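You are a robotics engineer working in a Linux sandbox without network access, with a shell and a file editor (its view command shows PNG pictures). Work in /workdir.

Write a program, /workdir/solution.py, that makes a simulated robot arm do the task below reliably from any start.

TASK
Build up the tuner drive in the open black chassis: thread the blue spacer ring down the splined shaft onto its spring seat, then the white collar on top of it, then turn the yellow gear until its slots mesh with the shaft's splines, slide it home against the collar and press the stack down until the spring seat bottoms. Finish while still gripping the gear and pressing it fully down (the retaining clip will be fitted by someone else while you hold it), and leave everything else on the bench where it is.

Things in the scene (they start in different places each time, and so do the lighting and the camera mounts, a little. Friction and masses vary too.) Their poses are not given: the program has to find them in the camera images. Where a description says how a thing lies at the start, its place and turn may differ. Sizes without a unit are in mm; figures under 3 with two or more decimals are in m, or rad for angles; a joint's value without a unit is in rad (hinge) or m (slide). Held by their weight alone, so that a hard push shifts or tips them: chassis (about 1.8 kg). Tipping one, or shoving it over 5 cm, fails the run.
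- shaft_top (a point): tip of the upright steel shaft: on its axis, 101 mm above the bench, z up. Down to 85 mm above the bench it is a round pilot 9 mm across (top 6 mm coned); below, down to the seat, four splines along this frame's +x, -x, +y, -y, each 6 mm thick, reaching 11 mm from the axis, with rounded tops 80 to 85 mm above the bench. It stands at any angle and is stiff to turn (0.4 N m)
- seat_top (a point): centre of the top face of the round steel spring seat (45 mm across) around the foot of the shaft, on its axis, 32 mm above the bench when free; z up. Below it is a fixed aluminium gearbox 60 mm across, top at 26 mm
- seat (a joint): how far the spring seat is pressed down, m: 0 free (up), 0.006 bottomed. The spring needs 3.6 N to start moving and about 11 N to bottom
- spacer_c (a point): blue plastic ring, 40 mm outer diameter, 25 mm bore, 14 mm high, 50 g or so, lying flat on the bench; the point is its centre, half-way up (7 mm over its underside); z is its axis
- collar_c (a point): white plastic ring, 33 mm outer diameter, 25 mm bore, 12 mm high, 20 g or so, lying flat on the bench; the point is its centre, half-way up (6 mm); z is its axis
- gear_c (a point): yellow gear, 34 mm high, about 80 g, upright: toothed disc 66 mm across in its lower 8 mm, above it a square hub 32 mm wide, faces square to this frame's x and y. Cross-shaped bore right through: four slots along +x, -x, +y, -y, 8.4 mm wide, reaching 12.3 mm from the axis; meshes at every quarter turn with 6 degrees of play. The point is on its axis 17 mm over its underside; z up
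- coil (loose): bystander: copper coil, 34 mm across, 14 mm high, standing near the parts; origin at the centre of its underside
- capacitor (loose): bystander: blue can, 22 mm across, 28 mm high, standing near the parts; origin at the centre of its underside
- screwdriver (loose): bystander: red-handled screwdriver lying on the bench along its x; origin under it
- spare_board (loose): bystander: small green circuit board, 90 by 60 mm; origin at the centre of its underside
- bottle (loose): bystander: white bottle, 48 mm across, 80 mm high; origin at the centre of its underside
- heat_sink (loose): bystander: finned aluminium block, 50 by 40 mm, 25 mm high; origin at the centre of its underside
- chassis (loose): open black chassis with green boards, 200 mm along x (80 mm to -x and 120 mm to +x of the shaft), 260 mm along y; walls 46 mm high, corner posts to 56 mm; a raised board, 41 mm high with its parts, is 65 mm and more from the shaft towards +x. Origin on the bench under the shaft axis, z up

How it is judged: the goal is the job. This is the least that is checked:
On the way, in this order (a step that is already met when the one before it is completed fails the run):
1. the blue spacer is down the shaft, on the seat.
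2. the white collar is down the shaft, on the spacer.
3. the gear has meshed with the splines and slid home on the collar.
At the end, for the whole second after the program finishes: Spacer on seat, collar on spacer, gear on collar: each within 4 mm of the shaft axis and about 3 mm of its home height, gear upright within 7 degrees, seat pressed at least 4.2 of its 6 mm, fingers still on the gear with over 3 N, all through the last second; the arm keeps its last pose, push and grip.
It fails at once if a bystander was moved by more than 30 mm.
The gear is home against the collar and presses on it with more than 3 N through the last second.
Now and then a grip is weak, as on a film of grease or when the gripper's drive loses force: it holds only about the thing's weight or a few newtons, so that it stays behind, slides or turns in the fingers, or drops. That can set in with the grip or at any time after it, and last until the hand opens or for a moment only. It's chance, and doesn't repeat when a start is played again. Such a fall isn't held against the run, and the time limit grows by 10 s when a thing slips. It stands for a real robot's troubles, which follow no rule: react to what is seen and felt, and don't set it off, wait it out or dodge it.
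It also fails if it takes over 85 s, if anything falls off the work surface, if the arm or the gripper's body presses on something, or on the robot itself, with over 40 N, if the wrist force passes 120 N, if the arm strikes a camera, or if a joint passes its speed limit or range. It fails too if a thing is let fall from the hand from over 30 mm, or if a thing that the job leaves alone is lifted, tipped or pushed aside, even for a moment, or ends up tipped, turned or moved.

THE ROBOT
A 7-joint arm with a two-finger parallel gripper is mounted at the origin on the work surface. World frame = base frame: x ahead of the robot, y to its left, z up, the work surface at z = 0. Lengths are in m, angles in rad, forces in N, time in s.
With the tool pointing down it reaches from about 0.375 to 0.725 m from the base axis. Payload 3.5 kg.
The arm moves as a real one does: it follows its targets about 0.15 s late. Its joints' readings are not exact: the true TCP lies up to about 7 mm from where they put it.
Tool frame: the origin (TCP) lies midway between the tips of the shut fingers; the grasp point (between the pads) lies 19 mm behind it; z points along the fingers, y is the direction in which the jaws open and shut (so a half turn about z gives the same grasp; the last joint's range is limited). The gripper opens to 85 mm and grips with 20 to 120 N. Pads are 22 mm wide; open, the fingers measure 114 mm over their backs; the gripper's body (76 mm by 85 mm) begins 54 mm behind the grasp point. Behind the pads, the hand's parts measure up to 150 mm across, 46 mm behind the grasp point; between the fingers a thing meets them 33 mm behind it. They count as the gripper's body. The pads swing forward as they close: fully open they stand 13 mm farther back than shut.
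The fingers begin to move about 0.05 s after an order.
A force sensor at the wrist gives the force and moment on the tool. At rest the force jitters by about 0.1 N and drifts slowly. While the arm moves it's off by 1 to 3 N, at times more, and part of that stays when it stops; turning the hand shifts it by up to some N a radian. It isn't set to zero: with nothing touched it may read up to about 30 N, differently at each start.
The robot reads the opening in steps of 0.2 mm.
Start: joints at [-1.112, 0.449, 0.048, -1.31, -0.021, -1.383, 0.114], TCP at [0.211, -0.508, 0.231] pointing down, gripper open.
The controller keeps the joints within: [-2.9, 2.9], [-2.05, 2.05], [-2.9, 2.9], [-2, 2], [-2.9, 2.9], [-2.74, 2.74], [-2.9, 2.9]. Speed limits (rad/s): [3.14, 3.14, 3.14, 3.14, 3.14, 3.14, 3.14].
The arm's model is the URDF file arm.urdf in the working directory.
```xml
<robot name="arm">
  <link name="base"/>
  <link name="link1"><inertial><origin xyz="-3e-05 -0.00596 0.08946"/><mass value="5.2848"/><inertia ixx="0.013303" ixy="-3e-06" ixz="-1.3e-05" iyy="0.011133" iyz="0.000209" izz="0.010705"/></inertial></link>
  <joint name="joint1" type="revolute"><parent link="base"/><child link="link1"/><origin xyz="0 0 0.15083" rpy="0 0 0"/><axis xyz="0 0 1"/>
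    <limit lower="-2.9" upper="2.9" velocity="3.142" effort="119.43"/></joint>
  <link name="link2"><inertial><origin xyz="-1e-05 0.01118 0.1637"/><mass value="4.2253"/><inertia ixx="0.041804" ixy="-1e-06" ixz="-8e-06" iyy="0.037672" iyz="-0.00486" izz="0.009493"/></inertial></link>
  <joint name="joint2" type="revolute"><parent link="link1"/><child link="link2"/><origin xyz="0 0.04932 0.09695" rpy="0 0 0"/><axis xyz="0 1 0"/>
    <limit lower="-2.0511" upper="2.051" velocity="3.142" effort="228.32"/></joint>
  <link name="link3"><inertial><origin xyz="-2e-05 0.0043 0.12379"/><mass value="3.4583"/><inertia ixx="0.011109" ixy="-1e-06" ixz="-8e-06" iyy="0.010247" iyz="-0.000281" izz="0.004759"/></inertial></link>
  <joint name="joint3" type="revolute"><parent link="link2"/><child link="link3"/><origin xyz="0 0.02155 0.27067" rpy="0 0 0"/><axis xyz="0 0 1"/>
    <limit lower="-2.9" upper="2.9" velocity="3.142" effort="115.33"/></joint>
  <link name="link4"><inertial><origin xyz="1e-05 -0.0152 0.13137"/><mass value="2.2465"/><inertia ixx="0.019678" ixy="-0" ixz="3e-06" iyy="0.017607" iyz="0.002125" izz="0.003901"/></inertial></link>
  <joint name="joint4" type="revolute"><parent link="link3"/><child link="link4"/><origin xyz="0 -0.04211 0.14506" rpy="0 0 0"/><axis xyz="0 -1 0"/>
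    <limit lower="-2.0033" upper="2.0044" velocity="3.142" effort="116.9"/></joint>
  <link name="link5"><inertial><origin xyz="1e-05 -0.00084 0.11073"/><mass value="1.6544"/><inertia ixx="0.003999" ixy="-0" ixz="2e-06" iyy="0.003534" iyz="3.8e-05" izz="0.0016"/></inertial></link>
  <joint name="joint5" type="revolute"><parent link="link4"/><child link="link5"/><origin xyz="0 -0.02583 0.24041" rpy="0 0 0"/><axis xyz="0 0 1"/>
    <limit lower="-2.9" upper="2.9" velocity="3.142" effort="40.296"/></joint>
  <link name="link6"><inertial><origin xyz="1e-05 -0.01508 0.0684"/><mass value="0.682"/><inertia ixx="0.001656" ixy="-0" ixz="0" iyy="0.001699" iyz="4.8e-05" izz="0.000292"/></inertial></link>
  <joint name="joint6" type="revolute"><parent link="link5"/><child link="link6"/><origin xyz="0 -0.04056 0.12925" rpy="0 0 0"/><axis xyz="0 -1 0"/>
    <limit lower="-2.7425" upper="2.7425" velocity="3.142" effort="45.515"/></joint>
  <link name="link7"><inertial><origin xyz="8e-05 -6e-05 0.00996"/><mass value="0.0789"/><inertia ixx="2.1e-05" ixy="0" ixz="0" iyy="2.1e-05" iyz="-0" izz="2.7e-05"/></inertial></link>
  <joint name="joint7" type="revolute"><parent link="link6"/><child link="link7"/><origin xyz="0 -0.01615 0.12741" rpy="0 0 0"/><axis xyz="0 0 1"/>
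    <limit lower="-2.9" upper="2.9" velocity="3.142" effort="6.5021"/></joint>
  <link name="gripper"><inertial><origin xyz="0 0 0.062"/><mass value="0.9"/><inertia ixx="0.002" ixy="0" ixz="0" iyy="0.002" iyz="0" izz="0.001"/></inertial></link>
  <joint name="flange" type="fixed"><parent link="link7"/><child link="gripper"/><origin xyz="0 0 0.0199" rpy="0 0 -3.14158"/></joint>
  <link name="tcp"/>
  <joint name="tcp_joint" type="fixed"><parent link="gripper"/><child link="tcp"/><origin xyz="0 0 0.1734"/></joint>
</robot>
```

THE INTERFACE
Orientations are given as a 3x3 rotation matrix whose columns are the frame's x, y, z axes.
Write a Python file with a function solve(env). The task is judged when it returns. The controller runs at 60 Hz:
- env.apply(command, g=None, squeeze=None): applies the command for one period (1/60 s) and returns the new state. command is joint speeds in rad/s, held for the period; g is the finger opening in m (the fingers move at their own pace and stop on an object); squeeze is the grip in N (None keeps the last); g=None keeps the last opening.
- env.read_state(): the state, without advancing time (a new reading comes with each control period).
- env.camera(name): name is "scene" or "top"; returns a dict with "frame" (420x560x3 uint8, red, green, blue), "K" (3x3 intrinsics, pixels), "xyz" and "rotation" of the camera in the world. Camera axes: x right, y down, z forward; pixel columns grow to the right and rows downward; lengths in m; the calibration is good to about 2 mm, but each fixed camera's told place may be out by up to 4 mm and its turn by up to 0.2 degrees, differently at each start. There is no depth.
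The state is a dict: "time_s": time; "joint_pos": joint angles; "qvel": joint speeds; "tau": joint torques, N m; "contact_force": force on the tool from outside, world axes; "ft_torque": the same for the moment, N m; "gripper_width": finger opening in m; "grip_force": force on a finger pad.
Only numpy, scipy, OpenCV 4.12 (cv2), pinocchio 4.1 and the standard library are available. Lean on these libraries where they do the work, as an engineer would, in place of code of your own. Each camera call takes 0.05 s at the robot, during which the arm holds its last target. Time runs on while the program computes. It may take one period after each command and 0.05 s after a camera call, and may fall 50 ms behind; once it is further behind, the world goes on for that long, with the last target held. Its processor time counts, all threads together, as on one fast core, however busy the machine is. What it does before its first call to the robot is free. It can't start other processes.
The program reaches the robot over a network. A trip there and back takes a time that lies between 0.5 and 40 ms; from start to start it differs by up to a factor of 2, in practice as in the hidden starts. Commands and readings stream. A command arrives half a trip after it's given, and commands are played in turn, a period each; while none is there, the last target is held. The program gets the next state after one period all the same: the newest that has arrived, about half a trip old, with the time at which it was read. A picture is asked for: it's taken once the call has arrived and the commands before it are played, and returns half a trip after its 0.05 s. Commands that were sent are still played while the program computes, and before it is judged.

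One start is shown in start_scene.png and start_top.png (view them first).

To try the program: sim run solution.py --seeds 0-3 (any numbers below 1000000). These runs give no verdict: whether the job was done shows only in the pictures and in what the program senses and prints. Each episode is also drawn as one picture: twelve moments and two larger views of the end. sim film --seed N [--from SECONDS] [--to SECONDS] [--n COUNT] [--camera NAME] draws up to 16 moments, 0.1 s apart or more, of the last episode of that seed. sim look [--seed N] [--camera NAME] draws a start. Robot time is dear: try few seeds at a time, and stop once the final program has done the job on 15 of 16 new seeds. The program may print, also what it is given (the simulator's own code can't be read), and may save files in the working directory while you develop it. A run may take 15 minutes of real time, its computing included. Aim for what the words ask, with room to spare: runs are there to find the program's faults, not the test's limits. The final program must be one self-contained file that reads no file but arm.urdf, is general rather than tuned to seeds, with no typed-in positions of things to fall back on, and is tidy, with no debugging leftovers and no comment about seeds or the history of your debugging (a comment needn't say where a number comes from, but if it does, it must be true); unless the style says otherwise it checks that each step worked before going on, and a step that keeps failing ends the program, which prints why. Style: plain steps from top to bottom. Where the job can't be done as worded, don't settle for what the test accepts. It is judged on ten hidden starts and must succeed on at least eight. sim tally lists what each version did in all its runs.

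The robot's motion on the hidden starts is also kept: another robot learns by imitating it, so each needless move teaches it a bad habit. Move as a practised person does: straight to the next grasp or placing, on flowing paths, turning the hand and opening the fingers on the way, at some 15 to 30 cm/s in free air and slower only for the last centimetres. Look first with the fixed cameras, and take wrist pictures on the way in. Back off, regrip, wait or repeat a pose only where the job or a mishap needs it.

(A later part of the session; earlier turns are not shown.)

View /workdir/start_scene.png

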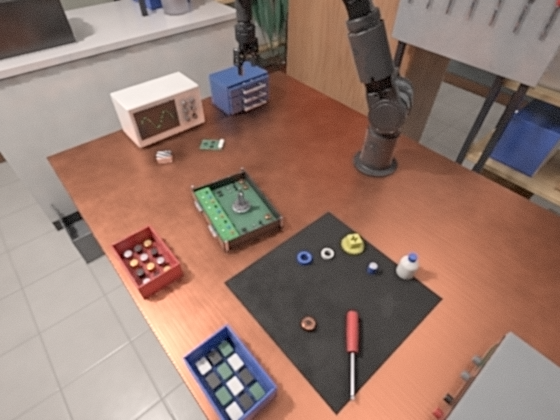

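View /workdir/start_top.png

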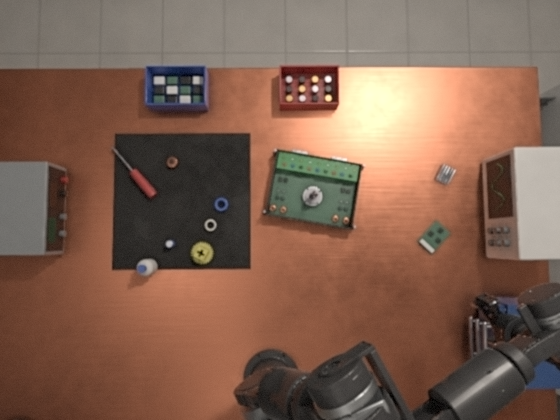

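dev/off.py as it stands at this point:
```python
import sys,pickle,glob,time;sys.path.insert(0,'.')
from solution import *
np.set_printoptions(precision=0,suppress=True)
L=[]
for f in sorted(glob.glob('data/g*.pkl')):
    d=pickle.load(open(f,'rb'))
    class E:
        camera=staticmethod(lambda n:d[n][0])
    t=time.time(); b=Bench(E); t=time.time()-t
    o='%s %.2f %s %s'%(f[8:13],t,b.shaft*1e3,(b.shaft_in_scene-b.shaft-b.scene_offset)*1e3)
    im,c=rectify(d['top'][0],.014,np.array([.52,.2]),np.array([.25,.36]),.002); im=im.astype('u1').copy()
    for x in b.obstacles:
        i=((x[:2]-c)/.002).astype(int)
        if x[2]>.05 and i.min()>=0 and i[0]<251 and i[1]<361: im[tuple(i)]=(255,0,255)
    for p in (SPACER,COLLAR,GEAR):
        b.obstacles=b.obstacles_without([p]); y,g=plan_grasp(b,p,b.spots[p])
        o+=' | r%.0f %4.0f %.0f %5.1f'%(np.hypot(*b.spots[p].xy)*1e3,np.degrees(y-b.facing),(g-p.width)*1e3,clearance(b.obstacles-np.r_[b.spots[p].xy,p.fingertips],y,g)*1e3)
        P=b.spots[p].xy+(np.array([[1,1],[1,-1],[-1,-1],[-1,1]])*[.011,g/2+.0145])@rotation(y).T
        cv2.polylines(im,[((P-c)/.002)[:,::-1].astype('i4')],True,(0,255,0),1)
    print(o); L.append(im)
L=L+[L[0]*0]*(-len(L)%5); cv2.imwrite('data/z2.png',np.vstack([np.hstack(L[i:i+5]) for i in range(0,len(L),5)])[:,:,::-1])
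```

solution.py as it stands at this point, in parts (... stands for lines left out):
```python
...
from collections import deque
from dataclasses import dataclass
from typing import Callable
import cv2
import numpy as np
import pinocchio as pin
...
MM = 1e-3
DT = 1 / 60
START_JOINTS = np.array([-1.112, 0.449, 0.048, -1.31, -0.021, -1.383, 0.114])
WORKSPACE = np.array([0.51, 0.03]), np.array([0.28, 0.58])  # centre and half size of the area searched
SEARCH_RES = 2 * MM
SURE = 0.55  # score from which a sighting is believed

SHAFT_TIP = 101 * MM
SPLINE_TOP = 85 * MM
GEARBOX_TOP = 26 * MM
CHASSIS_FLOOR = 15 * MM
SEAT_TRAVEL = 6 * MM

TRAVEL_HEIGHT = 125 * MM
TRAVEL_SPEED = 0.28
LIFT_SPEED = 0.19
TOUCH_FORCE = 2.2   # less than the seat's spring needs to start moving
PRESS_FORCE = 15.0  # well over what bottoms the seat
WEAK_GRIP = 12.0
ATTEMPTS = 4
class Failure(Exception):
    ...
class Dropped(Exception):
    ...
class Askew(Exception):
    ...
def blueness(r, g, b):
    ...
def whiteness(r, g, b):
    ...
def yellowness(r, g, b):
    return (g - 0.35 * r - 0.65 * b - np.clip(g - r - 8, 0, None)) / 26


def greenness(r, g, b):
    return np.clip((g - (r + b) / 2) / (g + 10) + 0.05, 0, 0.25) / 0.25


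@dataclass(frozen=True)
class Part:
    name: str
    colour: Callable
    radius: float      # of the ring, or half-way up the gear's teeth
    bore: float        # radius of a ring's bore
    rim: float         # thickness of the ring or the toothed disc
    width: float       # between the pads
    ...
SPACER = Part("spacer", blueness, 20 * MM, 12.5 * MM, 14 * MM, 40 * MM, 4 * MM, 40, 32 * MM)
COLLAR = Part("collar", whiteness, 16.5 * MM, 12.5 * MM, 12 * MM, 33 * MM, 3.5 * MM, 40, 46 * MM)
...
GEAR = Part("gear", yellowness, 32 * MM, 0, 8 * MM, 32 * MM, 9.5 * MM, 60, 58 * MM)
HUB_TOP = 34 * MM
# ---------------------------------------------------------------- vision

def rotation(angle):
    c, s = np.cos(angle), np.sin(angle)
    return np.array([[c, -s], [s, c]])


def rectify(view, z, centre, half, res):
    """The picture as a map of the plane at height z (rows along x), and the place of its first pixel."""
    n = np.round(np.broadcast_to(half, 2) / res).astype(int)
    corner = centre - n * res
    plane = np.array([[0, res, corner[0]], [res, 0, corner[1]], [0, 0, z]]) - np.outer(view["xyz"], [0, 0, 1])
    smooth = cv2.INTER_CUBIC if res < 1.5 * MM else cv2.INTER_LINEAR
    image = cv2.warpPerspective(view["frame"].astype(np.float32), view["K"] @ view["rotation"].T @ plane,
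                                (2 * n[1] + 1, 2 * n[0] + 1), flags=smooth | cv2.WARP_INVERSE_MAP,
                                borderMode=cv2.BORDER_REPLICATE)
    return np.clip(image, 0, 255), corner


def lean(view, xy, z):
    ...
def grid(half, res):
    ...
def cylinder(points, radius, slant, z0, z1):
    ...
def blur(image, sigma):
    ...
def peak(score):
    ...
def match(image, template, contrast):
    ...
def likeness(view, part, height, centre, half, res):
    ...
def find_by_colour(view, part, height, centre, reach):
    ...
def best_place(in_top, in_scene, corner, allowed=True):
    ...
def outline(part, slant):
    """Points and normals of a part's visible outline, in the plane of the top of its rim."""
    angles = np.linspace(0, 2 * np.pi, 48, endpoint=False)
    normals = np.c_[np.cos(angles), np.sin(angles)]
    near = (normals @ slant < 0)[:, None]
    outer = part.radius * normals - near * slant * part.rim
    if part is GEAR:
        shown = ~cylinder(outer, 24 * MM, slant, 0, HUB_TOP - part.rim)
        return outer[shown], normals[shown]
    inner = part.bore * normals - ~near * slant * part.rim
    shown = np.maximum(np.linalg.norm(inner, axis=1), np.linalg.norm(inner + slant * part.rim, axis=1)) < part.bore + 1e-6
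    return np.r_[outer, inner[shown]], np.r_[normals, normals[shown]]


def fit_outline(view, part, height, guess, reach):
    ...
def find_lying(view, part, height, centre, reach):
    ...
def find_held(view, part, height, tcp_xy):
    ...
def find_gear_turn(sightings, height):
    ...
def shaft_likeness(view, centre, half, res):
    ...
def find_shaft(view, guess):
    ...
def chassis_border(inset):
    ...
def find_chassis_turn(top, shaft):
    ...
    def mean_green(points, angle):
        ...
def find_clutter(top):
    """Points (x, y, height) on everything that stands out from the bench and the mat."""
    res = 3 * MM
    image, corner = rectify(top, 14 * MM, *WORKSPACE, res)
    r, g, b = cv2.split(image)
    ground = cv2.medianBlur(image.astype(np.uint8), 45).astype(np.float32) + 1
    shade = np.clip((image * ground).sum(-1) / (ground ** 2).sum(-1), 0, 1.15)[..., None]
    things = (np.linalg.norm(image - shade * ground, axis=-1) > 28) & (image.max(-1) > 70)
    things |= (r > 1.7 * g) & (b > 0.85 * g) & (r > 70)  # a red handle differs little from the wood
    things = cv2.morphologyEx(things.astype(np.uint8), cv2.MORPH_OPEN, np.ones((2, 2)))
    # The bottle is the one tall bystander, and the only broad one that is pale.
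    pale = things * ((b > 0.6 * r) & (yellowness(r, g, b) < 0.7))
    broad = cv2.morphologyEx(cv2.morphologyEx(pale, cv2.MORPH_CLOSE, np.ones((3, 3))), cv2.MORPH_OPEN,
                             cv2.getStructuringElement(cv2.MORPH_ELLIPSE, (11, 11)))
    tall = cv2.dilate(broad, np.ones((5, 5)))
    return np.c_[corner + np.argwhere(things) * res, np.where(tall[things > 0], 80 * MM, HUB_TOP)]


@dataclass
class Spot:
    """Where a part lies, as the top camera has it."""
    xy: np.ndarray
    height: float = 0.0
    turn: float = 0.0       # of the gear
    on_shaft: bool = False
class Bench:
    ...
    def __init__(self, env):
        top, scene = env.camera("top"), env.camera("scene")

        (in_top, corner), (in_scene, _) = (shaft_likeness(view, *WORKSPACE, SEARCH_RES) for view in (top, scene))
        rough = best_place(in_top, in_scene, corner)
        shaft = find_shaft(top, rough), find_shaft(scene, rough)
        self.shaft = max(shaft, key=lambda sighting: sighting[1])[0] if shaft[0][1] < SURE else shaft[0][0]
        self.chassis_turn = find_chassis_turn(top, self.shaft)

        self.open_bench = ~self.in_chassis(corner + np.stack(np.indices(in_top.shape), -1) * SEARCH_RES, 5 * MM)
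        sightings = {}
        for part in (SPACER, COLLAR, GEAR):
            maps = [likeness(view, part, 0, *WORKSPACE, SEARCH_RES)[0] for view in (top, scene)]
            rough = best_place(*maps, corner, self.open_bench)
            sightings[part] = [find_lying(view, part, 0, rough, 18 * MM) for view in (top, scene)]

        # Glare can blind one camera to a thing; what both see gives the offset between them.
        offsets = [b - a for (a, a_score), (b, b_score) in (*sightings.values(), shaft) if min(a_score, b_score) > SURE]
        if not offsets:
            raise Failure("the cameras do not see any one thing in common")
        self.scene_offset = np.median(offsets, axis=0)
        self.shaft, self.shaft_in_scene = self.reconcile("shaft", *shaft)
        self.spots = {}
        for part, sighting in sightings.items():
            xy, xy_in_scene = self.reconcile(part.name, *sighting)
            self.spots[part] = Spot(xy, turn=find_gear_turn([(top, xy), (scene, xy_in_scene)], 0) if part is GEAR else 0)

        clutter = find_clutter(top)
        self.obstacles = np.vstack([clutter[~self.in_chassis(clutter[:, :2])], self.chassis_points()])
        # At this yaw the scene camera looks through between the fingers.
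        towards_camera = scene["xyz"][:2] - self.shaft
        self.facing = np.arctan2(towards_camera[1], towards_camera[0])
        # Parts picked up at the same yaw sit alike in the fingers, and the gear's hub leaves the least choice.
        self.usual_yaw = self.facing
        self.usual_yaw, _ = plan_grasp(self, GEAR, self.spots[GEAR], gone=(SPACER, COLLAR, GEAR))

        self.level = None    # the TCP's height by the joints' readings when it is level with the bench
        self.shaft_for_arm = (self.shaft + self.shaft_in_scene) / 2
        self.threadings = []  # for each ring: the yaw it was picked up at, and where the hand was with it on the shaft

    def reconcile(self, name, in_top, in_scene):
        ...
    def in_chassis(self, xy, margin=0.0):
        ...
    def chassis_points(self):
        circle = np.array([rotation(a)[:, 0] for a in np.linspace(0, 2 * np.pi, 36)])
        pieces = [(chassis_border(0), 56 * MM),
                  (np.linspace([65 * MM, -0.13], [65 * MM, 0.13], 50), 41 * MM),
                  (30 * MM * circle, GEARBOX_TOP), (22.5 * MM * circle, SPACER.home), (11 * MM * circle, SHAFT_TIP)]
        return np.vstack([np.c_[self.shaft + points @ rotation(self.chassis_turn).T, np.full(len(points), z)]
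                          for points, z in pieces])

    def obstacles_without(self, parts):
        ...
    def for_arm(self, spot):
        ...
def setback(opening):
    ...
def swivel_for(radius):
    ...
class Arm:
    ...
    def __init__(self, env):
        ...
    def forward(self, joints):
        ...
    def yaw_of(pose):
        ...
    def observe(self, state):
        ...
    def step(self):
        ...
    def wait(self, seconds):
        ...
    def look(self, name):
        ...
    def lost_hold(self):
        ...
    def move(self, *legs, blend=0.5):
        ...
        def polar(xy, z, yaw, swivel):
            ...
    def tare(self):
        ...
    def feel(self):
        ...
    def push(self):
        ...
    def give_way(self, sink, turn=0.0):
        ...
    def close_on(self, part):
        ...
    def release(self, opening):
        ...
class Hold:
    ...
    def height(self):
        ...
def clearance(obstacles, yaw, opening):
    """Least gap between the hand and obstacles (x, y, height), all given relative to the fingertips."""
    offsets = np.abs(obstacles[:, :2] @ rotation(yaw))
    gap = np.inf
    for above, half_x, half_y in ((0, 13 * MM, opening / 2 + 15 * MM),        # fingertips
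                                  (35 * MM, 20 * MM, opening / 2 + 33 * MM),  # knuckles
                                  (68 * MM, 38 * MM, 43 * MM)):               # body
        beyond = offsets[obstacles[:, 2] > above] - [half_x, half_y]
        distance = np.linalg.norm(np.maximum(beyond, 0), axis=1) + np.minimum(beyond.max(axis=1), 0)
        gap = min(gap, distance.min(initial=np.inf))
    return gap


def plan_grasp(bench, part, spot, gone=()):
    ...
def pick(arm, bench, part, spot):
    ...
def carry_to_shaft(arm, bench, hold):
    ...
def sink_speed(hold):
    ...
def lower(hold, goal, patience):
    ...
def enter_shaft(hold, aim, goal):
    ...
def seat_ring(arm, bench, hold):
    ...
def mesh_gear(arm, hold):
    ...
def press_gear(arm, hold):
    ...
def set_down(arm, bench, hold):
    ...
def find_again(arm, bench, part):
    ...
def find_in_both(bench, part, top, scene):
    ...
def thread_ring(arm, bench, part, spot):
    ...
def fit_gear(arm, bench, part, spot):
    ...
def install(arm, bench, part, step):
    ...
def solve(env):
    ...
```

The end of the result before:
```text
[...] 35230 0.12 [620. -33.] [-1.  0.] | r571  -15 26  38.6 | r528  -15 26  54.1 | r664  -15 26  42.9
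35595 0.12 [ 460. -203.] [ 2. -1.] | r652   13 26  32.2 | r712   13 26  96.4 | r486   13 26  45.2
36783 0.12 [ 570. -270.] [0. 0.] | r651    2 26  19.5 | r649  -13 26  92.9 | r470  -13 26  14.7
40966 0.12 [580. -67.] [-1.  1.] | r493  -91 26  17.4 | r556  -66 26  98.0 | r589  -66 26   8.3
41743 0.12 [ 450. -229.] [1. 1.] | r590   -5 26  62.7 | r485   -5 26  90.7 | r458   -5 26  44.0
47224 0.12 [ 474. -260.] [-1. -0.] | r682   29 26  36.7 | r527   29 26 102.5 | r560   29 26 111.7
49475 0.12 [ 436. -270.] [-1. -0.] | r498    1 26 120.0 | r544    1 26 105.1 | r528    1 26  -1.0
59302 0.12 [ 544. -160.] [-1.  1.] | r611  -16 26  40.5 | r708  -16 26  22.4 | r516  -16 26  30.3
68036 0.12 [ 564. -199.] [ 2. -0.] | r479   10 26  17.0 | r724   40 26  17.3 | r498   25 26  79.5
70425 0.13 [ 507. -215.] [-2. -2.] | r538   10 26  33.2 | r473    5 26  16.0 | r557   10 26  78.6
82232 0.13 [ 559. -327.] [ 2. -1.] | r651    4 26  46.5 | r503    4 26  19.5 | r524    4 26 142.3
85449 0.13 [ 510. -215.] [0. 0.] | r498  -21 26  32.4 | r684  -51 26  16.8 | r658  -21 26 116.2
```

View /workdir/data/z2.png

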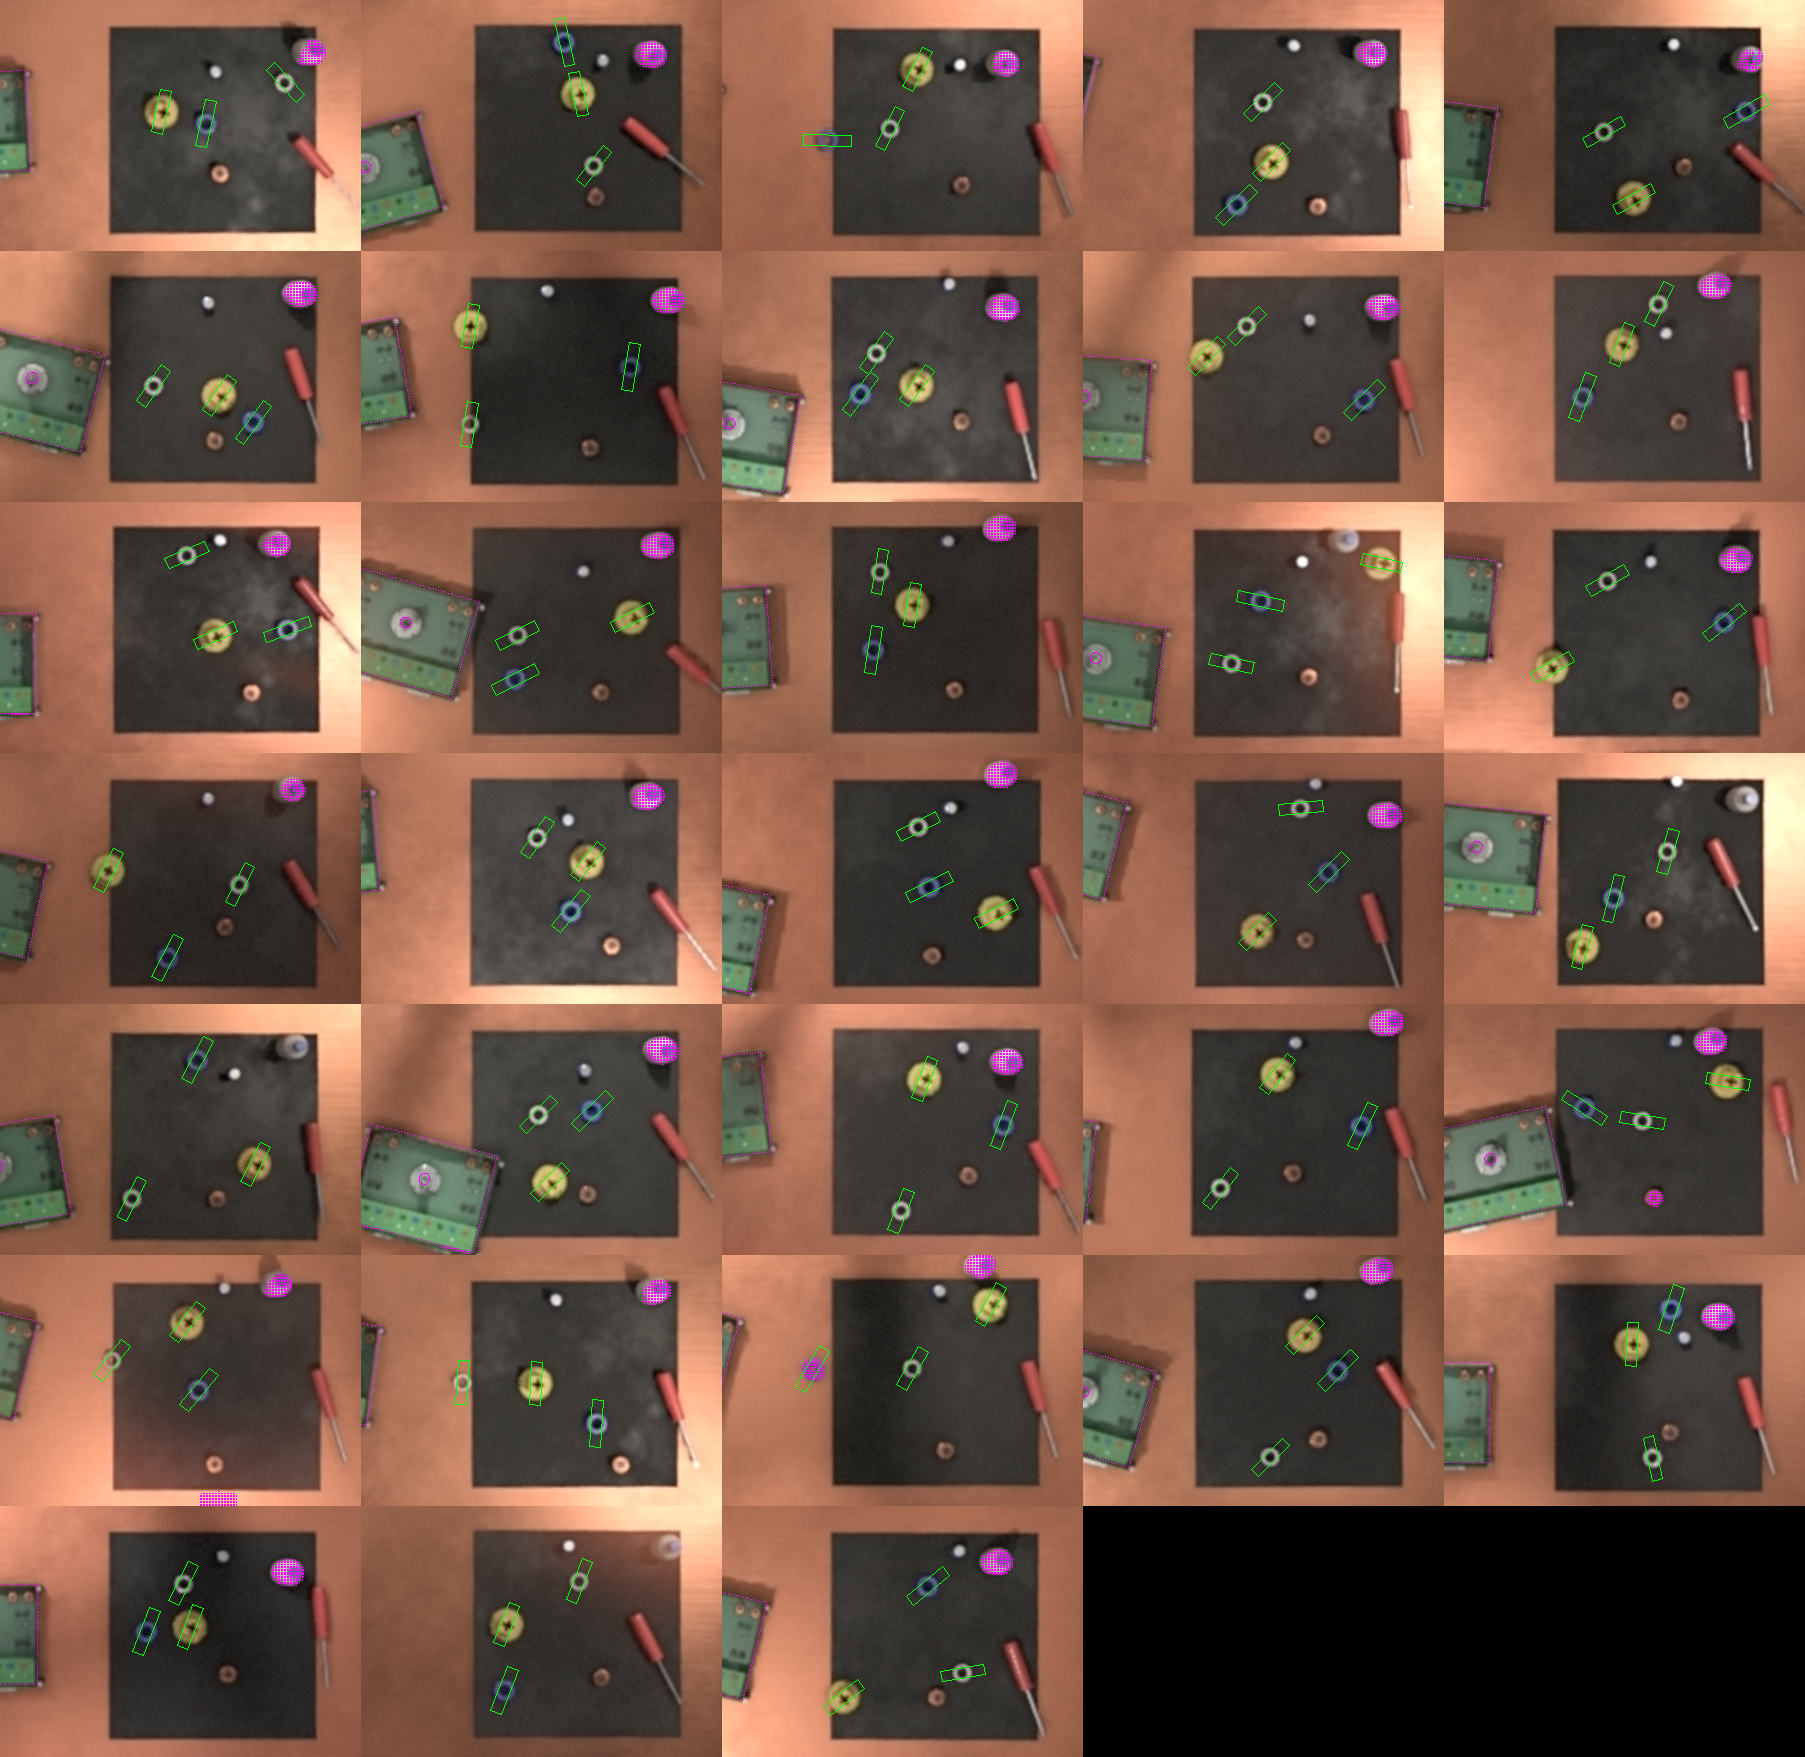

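```bash
cd /workdir; python - <<'E'
s=open('solution.py').read()
def rep(a,b,new):
    global s
    i=s.index(a); j=s.index(b,i); s=s[:i]+new+s[j:]
rep("    # The bottle is the one tall","@dataclass\nclass Spot",'''    places = corner + np.argwhere(things) * res
    return np.c_[places, np.full(len(places), HUB_TOP)]


def find_bottle(top, scene):
    """Points (x, y, height) around the one tall bystander, found by its blue cap."""
    res = SEARCH_RES
    cap = blur(np.linalg.norm(grid(26 * MM, res), axis=-1) < 11 * MM, 5 * MM / res)
    maps = []
    for view in (top, scene):
        image, corner = rectify(view, BOTTLE_TOP, *WORKSPACE, res)
        maps.append(match(blueness(*cv2.split(image)), cap, 0.7))
    xy = corner + peak(maps[0] + cv2.dilate(maps[1], np.ones((15, 15))))[0] * res
    return np.c_[xy + 24 * MM * CIRCLE, np.full(len(CIRCLE), BOTTLE_TOP)]


''')
s=s.replace("on everything that stands out from the bench and the mat.","on everything that stands out from the bench and the mat, taken to be as high as the gear.")
s=s.replace("CHASSIS_FLOOR = 15 * MM\n","CHASSIS_FLOOR = 15 * MM\nBOTTLE_TOP = 80 * MM\n")
s=s.replace("        circle = np.array([rotation(a)[:, 0] for a in np.linspace(0, 2 * np.pi, 36)])\n","").replace("MM * circle","MM * CIRCLE")
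s=s.replace("def rectify(","CIRCLE = np.array([rotation(angle)[:, 0] for angle in np.linspace(0, 2 * np.pi, 48, endpoint=False)])\n\n\ndef rectify(")
s=s.replace("""    angles = np.linspace(0, 2 * np.pi, 48, endpoint=False)
    normals = np.c_[np.cos(angles), np.sin(angles)]
""","    normals = CIRCLE\n")
s=s.replace("clutter[:, :2])], self.chassis_points()])","clutter[:, :2])], self.chassis_points(),\n                                    find_bottle(top, scene)])")
rep("    for above, half_x, half_y in","    return gap",'''    for above, half_x, half_y, rounding in ((0, 13 * MM, opening / 2 + 15 * MM, 0),        # fingertips
                                            (35 * MM, 20 * MM, opening / 2 + 33 * MM, 0),  # knuckles
                                            (55 * MM, 20 * MM, opening / 4 + 52 * MM, 0),  # links
                                            (68 * MM, 18 * MM, 23 * MM, 20 * MM)):         # body
        beyond = offsets[obstacles[:, 2] > above] - [half_x, half_y]
        distance = np.linalg.norm(np.maximum(beyond, 0), axis=1) + np.minimum(beyond.max(axis=1), 0)
        gap = min(gap, distance.min(initial=np.inf) - rounding)
''')
open('solution.py','w').write(s)
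E
python dev/off.py | awk '$11<12||$16<12||$21<12||$10<12||$15<12||$20<12' | head -0;  python dev/off.py | grep -E ' -?[0-9]\.[0-9]( |$)| 1[0-4]\.[0-9]( |$)'
```

View /workdir/data/z2.png

```text
30013 0.14 [ 496. -233.] [ 0. -1.] | r575   20 26  42.5 | r598  -85 26  11.0 | r520   20 26  85.3
17087 0.15 [ 582. -134.] [-0.  1.] | r507   18 26  59.2 | r609   18 26  59.6 | r588   18 14   9.9
36783 0.15 [ 570. -270.] [0. 0.] | r651    2 26  19.5 | r649  -13 26  92.9 | r470  -13 26  14.7
49475 0.14 [ 436. -270.] [-1. -0.] | r498    1 26 120.0 | r544    1 26 105.1 | r528    1 26  10.4
```

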